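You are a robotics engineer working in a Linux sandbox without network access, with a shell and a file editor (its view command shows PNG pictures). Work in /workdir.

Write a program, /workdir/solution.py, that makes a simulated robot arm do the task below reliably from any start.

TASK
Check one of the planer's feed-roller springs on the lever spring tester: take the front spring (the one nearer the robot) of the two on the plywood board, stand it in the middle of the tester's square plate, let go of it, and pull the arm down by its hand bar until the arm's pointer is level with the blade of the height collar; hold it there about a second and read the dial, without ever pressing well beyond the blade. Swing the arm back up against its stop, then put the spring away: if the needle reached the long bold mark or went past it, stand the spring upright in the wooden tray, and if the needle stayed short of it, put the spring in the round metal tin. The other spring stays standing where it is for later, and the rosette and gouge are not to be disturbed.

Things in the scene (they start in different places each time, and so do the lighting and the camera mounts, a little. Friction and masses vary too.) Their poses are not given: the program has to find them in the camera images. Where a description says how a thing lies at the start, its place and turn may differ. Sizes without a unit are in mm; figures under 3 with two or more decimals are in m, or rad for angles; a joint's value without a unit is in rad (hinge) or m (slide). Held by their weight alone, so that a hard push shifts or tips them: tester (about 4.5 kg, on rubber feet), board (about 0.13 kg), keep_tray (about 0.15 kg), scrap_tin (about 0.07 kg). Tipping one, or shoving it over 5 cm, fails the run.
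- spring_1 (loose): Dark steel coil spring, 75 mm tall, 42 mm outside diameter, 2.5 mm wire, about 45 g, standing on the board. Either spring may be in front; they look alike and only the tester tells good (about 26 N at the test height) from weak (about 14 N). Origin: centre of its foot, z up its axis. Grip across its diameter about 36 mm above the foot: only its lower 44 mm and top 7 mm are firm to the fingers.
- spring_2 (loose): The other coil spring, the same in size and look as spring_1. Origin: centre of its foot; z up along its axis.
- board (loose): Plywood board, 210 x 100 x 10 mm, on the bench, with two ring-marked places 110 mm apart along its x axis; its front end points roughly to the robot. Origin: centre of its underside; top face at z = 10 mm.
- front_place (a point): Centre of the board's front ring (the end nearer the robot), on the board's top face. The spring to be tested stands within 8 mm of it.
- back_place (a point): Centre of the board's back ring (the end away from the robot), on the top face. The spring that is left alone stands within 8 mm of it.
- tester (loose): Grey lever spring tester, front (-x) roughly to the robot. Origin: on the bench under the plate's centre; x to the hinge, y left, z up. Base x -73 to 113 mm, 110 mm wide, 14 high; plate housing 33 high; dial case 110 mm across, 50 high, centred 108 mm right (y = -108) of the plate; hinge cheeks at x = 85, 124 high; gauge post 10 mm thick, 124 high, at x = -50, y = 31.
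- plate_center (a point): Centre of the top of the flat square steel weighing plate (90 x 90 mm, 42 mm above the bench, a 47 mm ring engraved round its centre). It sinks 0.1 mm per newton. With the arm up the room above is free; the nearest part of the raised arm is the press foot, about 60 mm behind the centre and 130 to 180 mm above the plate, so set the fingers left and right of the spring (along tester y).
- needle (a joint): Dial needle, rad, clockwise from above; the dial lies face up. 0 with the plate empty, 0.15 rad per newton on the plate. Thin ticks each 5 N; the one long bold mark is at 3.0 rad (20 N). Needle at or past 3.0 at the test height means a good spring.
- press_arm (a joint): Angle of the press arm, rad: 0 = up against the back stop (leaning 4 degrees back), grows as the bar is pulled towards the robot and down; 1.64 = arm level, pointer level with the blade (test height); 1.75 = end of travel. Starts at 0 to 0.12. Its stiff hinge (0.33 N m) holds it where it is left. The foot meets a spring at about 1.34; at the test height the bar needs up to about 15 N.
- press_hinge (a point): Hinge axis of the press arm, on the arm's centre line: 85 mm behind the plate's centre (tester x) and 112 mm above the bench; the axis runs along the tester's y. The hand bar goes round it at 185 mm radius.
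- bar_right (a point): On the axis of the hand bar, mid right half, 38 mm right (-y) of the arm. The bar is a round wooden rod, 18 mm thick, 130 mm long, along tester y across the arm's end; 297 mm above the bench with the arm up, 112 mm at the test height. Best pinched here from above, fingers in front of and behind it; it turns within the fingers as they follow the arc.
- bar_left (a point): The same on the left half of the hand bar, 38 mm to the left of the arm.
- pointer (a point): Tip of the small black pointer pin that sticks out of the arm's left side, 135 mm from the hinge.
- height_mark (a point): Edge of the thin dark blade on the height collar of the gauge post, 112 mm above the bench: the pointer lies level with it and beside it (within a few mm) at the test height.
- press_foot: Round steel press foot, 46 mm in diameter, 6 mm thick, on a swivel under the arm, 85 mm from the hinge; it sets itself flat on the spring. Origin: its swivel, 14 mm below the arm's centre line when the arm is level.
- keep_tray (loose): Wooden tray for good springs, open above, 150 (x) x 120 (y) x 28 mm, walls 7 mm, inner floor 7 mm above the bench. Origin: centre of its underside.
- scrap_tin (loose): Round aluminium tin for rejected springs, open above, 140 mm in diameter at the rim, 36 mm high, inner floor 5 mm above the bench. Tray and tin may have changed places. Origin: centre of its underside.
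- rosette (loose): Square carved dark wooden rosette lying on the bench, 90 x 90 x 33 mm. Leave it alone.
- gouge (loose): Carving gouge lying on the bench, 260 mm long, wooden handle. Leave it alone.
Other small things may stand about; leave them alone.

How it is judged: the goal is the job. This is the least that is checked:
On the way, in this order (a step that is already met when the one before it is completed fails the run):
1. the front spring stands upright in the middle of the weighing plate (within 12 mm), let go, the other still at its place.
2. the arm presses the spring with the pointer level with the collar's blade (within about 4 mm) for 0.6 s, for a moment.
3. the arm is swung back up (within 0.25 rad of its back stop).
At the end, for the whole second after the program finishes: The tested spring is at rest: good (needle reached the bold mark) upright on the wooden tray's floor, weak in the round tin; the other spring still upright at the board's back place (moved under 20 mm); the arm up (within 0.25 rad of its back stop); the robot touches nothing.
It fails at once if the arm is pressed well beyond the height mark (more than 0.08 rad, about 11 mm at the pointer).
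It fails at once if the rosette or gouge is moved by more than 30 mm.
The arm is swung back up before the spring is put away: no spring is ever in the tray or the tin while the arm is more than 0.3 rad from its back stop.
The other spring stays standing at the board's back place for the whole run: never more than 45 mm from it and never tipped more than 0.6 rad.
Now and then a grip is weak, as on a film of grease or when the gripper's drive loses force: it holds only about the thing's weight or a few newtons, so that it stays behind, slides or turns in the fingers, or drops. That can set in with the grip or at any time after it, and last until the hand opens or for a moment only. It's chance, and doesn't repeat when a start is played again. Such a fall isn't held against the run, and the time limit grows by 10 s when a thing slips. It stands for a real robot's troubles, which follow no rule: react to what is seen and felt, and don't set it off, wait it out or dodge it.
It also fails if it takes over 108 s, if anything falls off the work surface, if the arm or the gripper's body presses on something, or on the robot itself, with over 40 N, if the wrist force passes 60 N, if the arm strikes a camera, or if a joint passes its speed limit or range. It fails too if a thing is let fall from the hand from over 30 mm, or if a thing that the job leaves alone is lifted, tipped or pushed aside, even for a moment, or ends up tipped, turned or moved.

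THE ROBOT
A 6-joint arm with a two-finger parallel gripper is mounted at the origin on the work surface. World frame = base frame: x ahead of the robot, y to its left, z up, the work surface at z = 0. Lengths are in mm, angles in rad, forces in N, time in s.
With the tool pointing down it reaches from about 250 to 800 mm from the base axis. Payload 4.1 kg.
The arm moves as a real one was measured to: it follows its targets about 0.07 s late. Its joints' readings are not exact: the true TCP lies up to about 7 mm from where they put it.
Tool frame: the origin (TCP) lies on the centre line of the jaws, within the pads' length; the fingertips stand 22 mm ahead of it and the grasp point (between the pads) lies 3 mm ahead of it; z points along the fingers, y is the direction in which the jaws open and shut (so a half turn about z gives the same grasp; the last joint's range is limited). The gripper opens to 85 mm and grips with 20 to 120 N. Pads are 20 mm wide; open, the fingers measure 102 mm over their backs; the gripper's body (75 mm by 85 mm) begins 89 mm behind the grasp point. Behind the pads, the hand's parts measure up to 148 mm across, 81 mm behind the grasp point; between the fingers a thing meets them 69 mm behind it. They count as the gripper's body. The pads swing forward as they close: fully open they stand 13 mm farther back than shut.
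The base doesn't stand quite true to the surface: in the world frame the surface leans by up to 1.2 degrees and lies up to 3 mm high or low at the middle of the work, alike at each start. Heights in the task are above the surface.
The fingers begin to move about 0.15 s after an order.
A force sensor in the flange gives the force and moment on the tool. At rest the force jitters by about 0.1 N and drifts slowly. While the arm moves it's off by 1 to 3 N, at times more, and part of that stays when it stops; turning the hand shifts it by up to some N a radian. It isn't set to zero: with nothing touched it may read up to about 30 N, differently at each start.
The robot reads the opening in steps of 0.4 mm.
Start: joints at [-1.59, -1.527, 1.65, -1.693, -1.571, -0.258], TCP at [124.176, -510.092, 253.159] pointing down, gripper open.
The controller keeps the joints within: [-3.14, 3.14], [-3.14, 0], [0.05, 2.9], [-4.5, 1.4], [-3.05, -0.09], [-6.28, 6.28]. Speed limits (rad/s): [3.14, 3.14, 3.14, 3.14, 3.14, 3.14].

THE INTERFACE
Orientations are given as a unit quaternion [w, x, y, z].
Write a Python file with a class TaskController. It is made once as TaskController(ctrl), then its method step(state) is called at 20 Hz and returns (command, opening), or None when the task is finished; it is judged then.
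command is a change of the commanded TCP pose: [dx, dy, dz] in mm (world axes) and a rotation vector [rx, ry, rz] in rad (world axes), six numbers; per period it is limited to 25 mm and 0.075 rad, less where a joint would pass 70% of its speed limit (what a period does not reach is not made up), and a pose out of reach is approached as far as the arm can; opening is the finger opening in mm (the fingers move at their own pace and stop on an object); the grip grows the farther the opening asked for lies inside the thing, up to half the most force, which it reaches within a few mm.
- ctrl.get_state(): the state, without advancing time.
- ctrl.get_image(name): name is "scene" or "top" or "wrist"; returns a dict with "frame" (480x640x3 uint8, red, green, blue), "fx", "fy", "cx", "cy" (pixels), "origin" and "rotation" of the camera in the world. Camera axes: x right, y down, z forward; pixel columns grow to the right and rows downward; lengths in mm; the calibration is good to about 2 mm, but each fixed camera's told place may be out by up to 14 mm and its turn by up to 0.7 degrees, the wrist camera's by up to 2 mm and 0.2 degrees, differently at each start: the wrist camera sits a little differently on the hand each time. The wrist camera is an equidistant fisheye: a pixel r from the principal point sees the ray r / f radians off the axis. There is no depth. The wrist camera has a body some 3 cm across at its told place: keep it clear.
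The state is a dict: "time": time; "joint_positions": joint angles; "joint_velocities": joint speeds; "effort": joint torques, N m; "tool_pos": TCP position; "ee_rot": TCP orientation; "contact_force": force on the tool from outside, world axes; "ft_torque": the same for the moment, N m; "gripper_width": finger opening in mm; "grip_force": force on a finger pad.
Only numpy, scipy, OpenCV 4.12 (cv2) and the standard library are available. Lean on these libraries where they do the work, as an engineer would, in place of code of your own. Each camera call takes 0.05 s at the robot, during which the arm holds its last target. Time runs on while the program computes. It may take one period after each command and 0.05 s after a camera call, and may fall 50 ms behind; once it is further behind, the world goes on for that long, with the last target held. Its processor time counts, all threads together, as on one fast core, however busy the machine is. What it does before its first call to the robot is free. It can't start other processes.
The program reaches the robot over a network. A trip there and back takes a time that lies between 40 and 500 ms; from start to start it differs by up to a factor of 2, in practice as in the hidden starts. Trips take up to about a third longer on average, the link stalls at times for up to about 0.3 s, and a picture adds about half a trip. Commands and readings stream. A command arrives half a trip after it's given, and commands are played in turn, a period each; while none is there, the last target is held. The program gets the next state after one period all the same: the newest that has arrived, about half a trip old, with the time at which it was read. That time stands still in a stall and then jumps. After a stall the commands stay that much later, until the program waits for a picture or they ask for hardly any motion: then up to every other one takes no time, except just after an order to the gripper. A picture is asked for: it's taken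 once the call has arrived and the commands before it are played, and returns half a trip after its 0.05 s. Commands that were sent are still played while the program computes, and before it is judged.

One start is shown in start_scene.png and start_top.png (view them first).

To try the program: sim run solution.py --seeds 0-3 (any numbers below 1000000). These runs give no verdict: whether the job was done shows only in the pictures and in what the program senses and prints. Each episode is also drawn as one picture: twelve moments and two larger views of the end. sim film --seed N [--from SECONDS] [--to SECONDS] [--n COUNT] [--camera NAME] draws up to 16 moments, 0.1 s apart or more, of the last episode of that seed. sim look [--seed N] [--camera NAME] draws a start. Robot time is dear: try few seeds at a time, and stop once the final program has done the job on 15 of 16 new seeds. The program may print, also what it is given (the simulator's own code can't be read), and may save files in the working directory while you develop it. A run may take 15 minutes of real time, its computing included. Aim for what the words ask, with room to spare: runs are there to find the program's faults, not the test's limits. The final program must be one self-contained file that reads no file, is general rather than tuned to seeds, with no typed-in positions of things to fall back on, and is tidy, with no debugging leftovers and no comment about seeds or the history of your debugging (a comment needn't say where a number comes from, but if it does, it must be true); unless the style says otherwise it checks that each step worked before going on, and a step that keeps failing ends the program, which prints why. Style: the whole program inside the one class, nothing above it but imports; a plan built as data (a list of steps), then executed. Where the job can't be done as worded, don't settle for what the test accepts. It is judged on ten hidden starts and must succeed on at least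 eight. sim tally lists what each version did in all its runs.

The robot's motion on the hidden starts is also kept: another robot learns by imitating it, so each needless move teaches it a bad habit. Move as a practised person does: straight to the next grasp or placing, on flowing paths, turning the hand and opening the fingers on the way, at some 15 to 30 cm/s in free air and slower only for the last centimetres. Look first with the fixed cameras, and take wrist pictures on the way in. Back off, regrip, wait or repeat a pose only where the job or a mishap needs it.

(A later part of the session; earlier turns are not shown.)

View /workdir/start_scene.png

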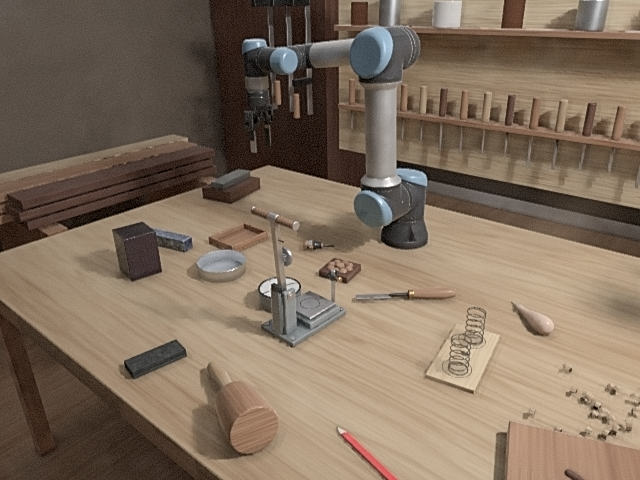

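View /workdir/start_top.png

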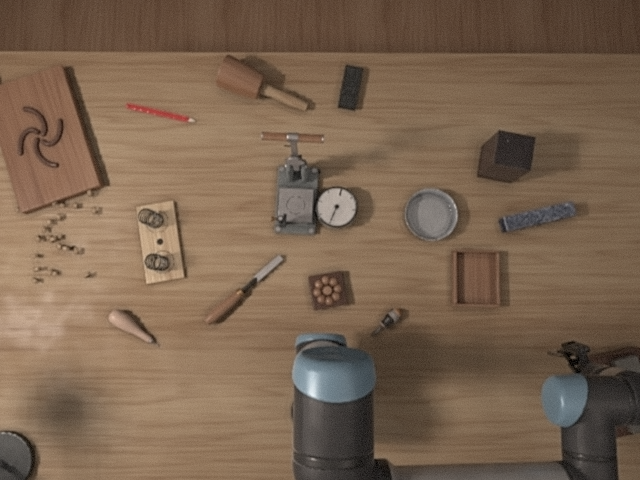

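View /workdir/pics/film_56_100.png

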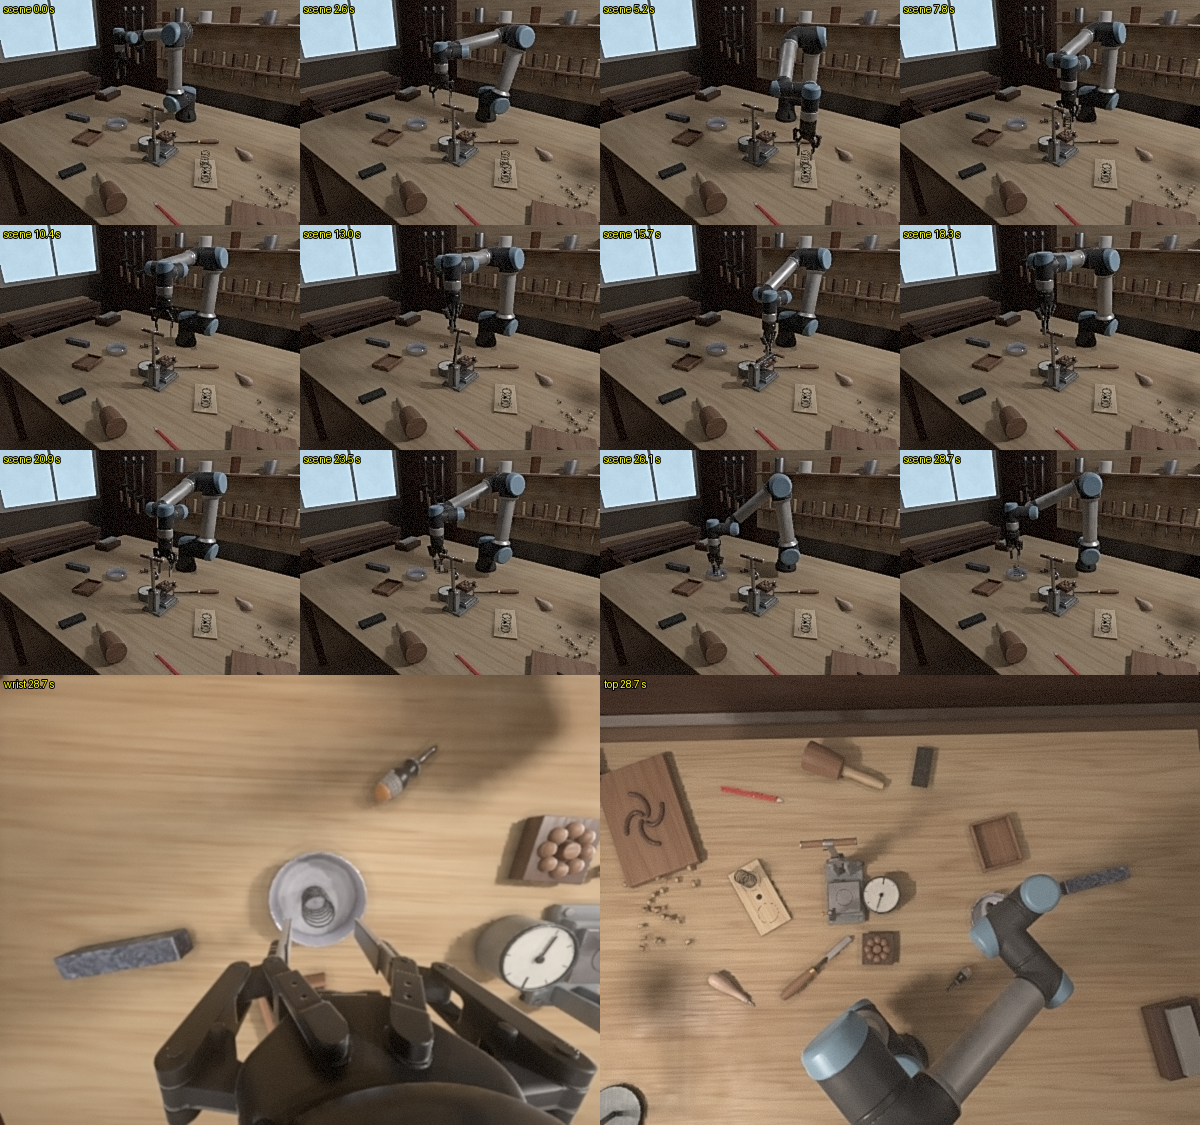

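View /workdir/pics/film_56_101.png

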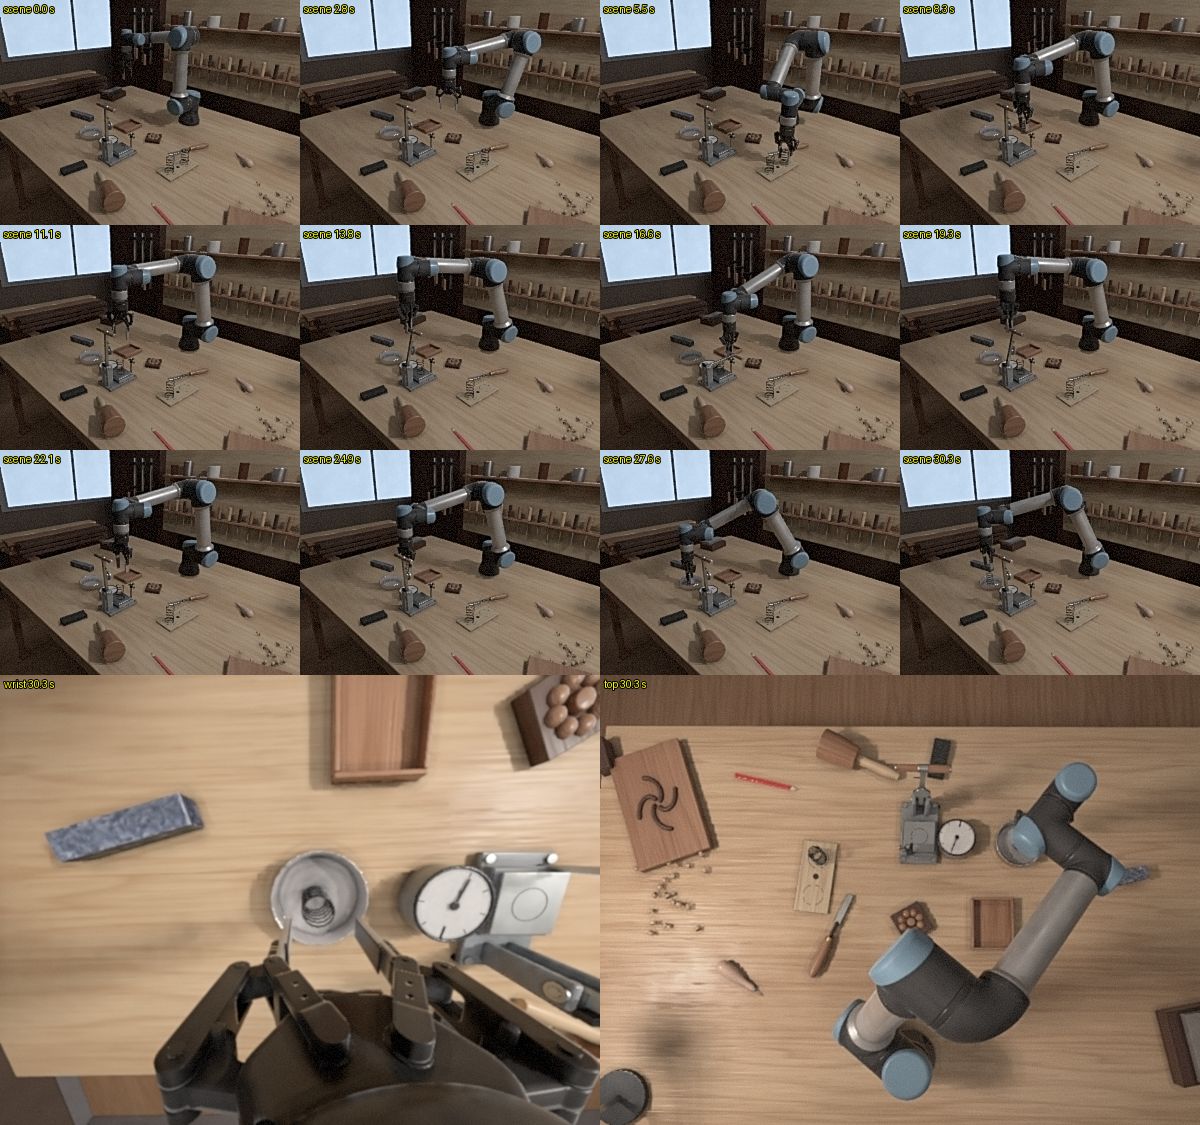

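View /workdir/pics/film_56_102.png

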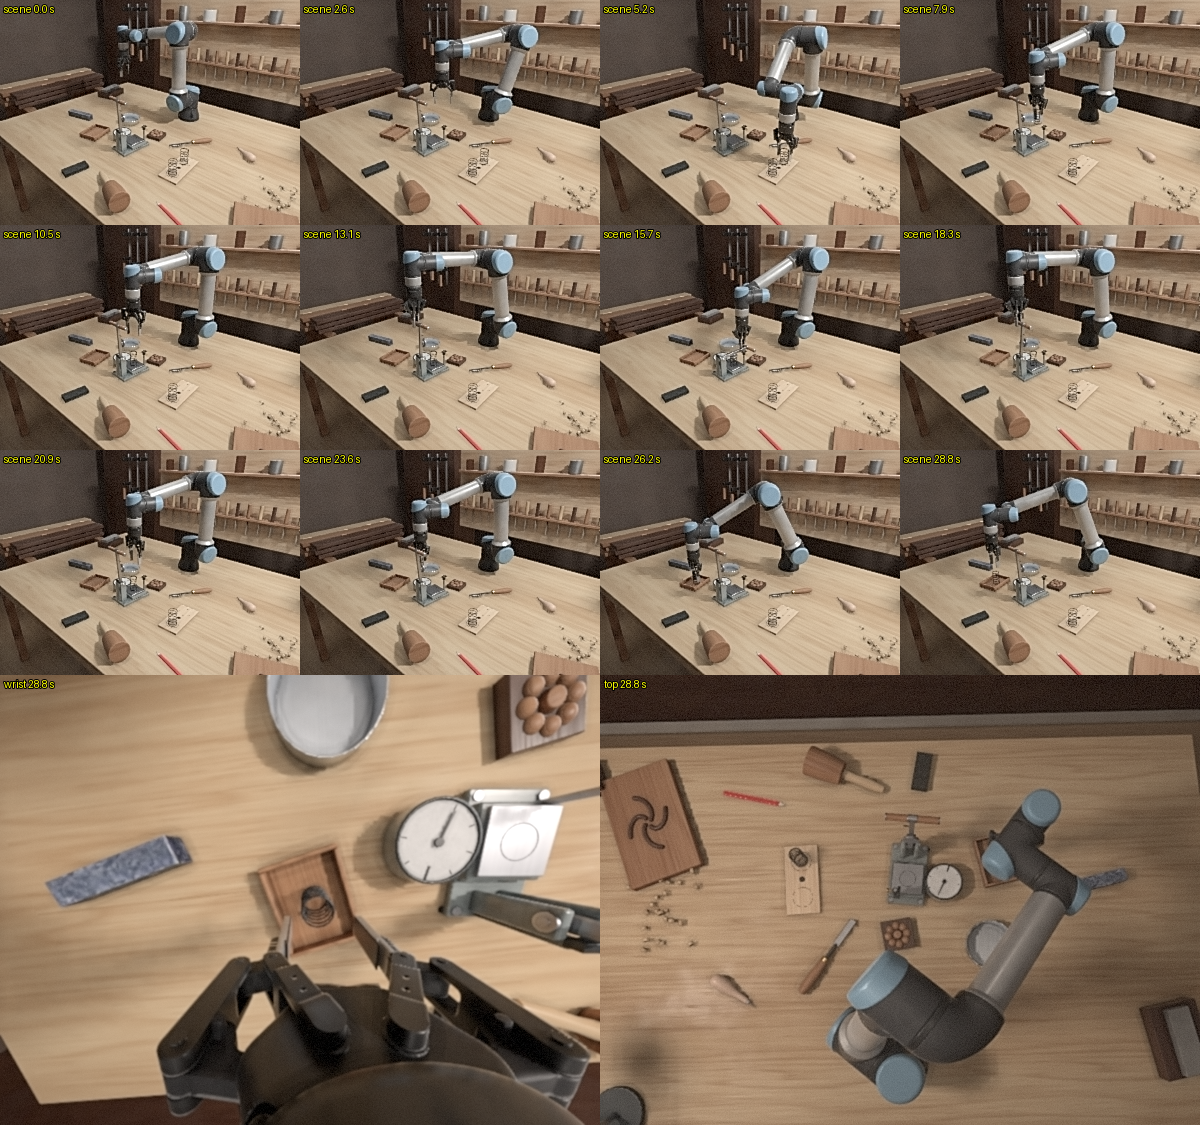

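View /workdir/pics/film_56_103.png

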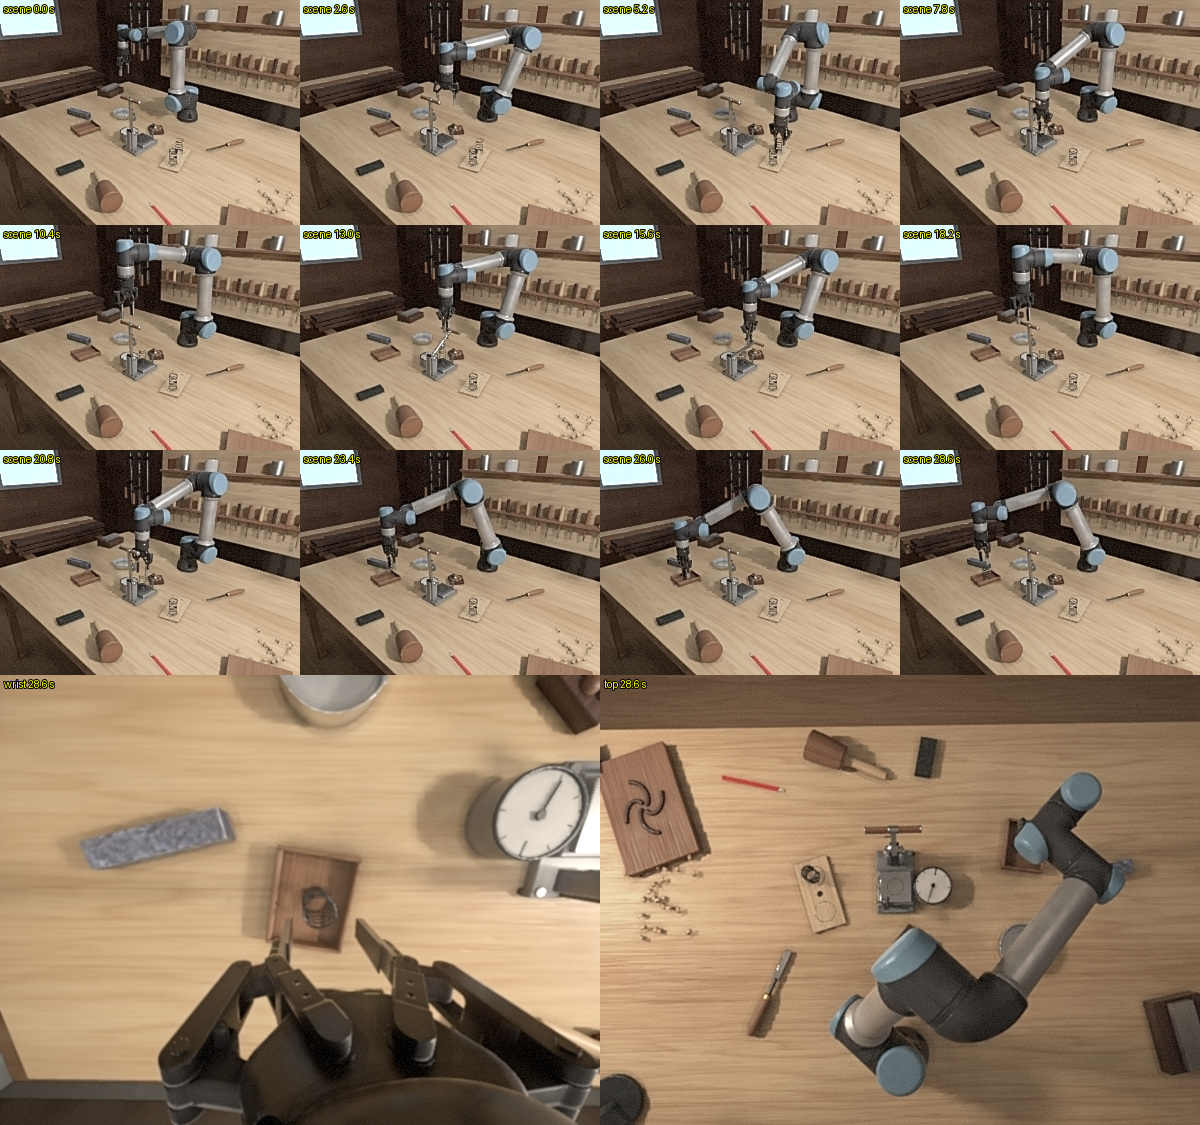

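```bash
cd /workdir; sim run solution.py --seeds 104-109
```

```text
seed 104: ran (30.12 s, 1.03 s of it while the program computed)
  peaks (forces smoothed over 0.04 s; joint_speed as a share of its limit): {'wrist_N': 19.07, 'joint_speed': 0.53}
  printed:
    The dial shows 14.5 N with the arm at 1.644: a weak spring.
    Done: the spring is in the tin.
seed 105: ran (31.12 s, 1.04 s of it while the program computed)
  peaks (forces smoothed over 0.04 s; joint_speed as a share of its limit): {'wrist_N': 18.77, 'joint_speed': 0.51}
  printed:
    The dial shows 25.6 N with the arm at 1.640: a good spring.
    Done: the spring is in the tray.
seed 106: ran (31.37 s, 0.89 s of it while the program computed)
  peaks (forces smoothed over 0.04 s; joint_speed as a share of its limit): {'wrist_N': 22.44, 'joint_speed': 0.52}
  printed:
    The dial shows 13.9 N with the arm at 1.633: a weak spring.
    Done: the spring is in the tin.
seed 107: ran (30.08 s, 0.92 s of it while the program computed)
  peaks (forces smoothed over 0.04 s; joint_speed as a share of its limit): {'wrist_N': 18.81, 'joint_speed': 0.52}
  printed:
    The dial shows 14.1 N with the arm at 1.638: a weak spring.
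    Done: the spring is in the tin.
seed 108: ran (29.79 s, 0.89 s of it while the program computed)
  peaks (forces smoothed over 0.04 s; joint_speed as a share of its limit): {'wrist_N': 21.37, 'joint_speed': 0.52}
  printed:
    The dial shows 25.3 N with the arm at 1.635: a good spring.
    Done: the spring is in the tray.
seed 109: ran (30.0 s, 0.86 s of it while the program computed)
  peaks (forces smoothed over 0.04 s; joint_speed as a share of its limit): {'wrist_N': 17.79, 'joint_speed': 0.53}
  printed:
    The dial shows 14.1 N with the arm at 1.643: a weak spring.
    Done: the spring is in the tin.
seed 104 drawn, picture: /workdir/pics/film_62_104.png
seed 105 drawn, picture: /workdir/pics/film_62_105.png
seed 106 drawn, picture: /workdir/pics/film_62_106.png
seed 107 drawn, picture: /workdir/pics/film_62_107.png
seed 108 drawn, picture: /workdir/pics/film_62_108.png
seed 109 drawn, picture: /workdir/pics/film_62_109.png
6 run
```

```bash
cd /workdir; cat > dev/ends.py <<'E'
import cv2,sys,numpy as np
rows=[]
for f in sys.argv[2:]:
    im=cv2.imread(f)
    a=np.vstack([im[:225,:300],im[225:450,600:900]])
    rows.append(np.hstack([a,im[675:]]))
cv2.imwrite(sys.argv[1],np.vstack(rows))
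E
python dev/ends.py pics/e1.png pics/film_62_10[456].png; python dev/ends.py pics/e2.png pics/film_62_10[789].png
```

View /workdir/pics/e1.png

View /workdir/pics/e2.png

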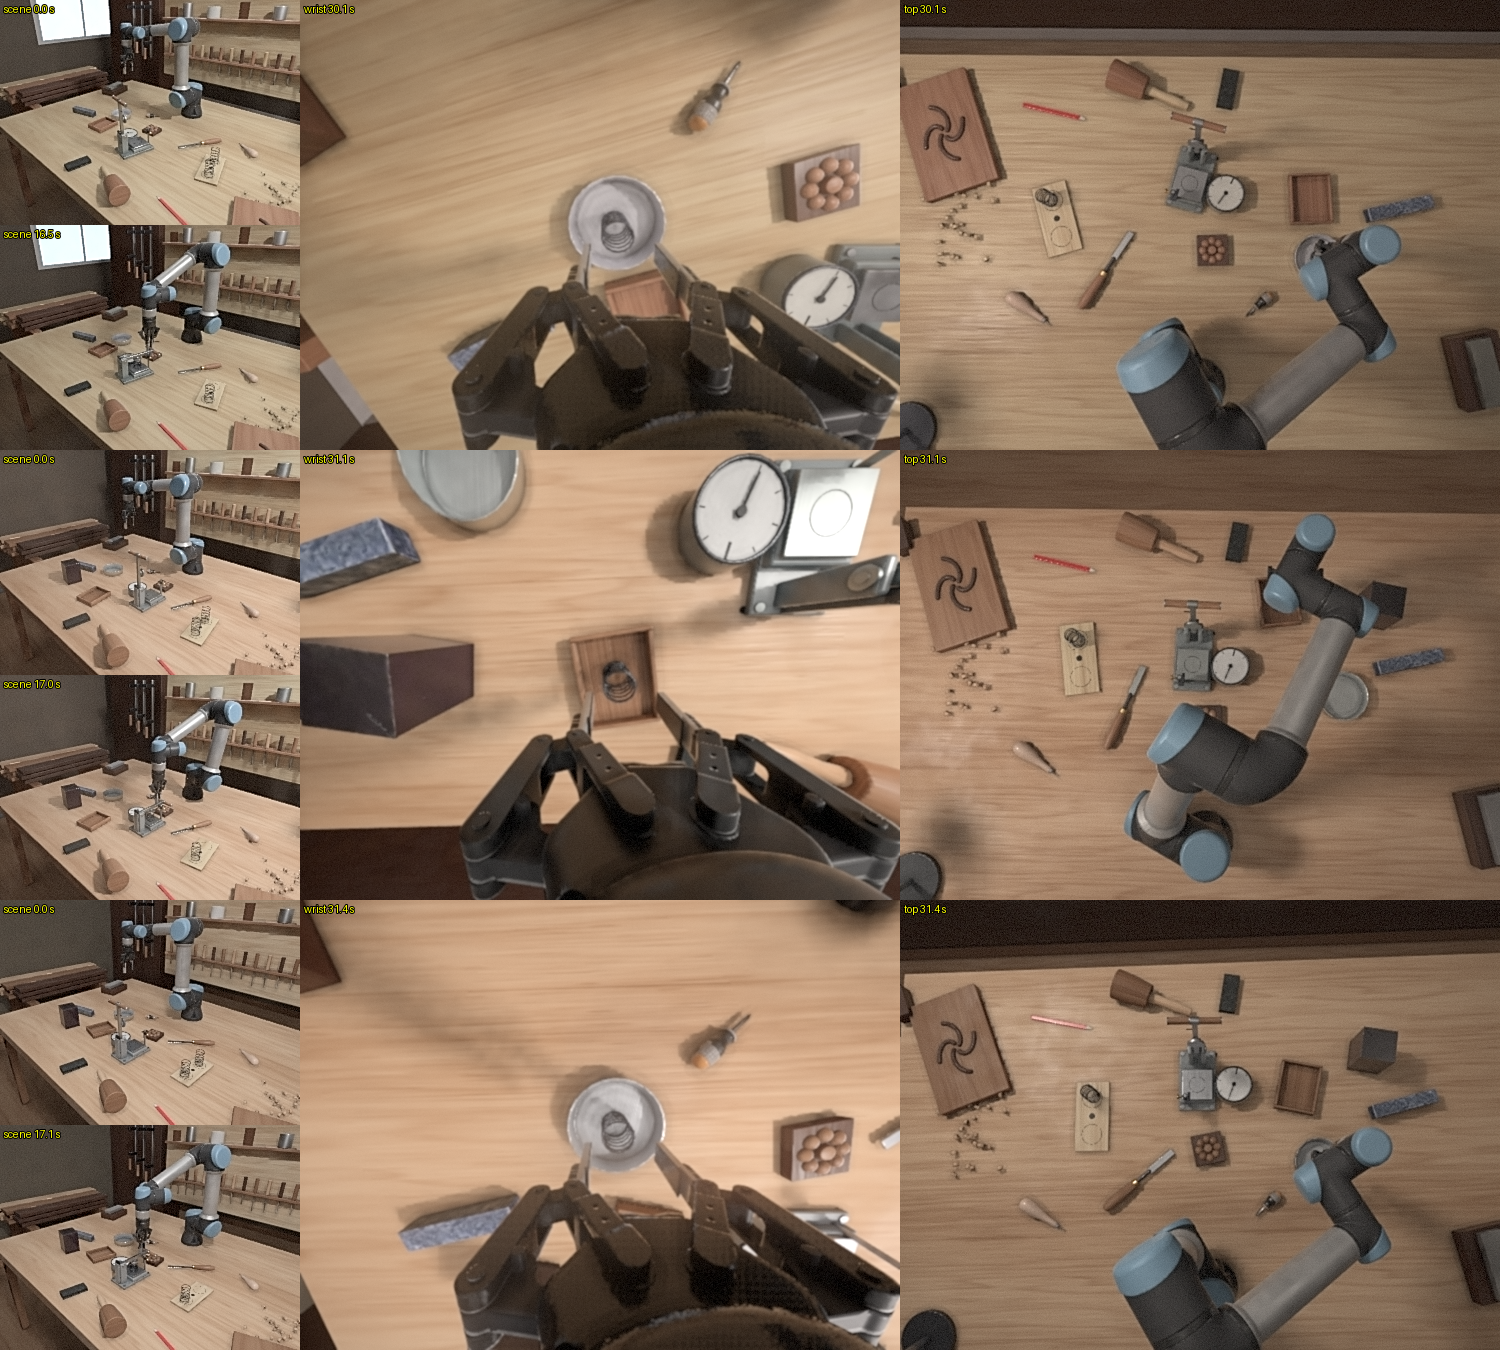

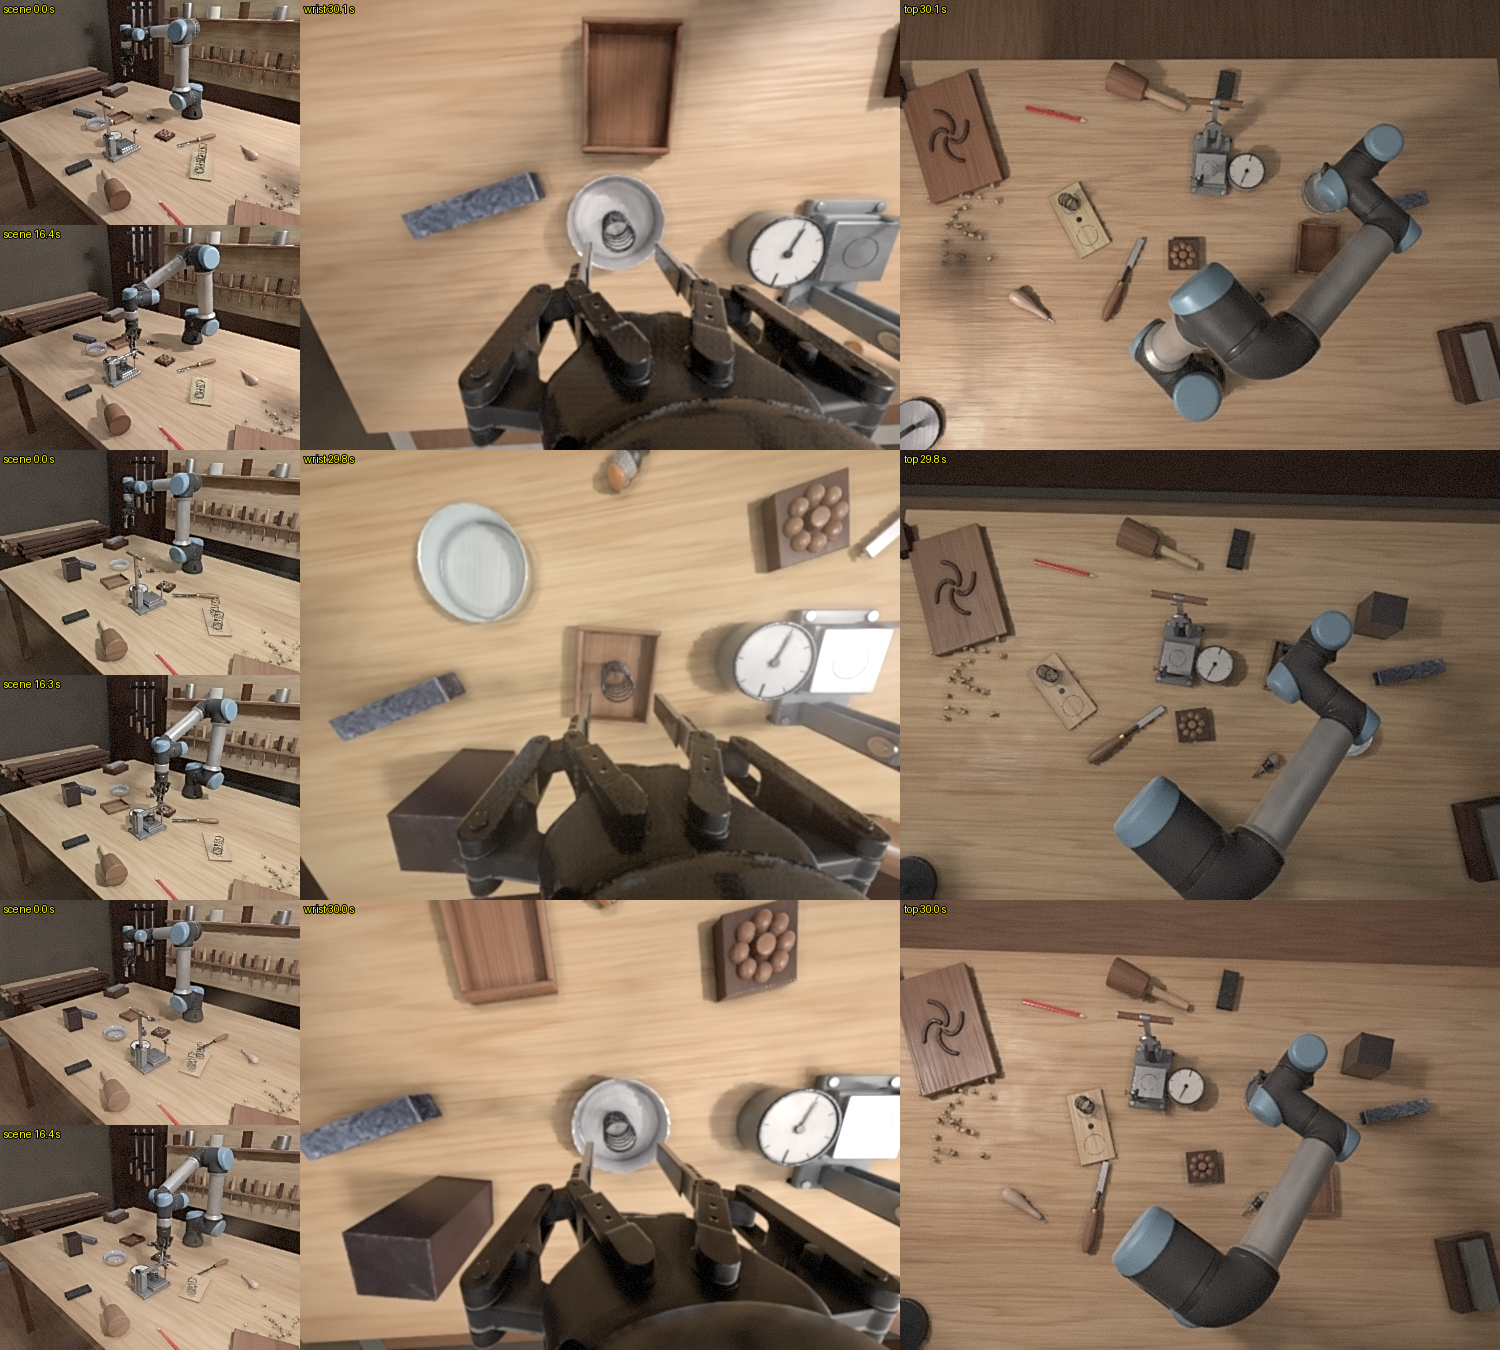

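```bash
cd /workdir; sim run solution.py --seeds 110-115; python dev/ends.py pics/e1.png pics/film_*_11[012].png; python dev/ends.py pics/e2.png pics/film_*_11[345].png; sim tally | tail -3
```

View /workdir/pics/e1.png

View /workdir/pics/e2.png

```text
seed 110: ran (29.8 s, 0.92 s of it while the program computed)
  peaks (forces smoothed over 0.04 s; joint_speed as a share of its limit): {'wrist_N': 19.62, 'joint_speed': 0.49}
  printed:
    The dial shows 14.5 N with the arm at 1.645: a weak spring.
    Done: the spring is in the tin.
seed 111: ran (30.82 s, 0.99 s of it while the program computed)
  peaks (forces smoothed over 0.04 s; joint_speed as a share of its limit): {'wrist_N': 19.24, 'joint_speed': 0.5}
  printed:
    The dial shows 14.1 N with the arm at 1.640: a weak spring.
    Done: the spring is in the tin.
seed 112: stopped at 26.56 s: the force at the wrist passed 60 N (26.56 s, 0.8 s of it while the program computed)
  peaks (forces smoothed over 0.04 s; joint_speed as a share of its limit): {'wrist_N': 60.34, 'joint_speed': 0.56}
  printed:
    The dial shows 25.4 N with the arm at 1.640: a good spring.
seed 113: ran (30.96 s, 1.02 s of it while the program computed)
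  peaks (forces smoothed over 0.04 s; joint_speed as a share of its limit): {'wrist_N': 19.35, 'joint_speed': 0.49}
  printed:
    The dial shows 26.1 N with the arm at 1.642: a good spring.
    Done: the spring is in the tray.
seed 114: ran (29.81 s, 0.85 s of it while the program computed)
  peaks (forces smoothed over 0.04 s; joint_speed as a share of its limit): {'wrist_N': 18.4, 'joint_speed': 0.49}
  printed:
    The dial shows 25.1 N with the arm at 1.632: a good spring.
    Done: the spring is in the tray.
seed 115: ran (31.07 s, 0.87 s of it while the program computed)
  peaks (forces smoothed over 0.04 s; joint_speed as a share of its limit): {'wrist_N': 18.94, 'joint_speed': 0.47}
  printed:
    The dial shows 13.8 N with the arm at 1.631: a weak spring.
    Done: the spring is in the tin.
seed 110 drawn, picture: /workdir/pics/film_68_110.png
seed 111 drawn, picture: /workdir/pics/film_68_111.png
seed 112 drawn, picture: /workdir/pics/film_68_112.png
seed 113 drawn, picture: /workdir/pics/film_68_113.png
seed 114 drawn, picture: /workdir/pics/film_68_114.png
seed 115 drawn, picture: /workdir/pics/film_68_115.png
6 run
version 12, dev/rund.py: 3 runs, on seeds 13,15-16; peak wrist force 23 N, highest fall 0 mm, largest shift of a thing to be left alone 0 mm
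version 13, dev/rund.py: 4 runs, on seeds 13-16; peak wrist force 25 N, highest fall 0 mm, largest shift of a thing to be left alone 0 mm
version 14, solution.py as it stands: 16 runs, on seeds 100-115; peak wrist force 60 N, highest fall 0 mm, largest shift of a thing to be left alone 0 mm
```

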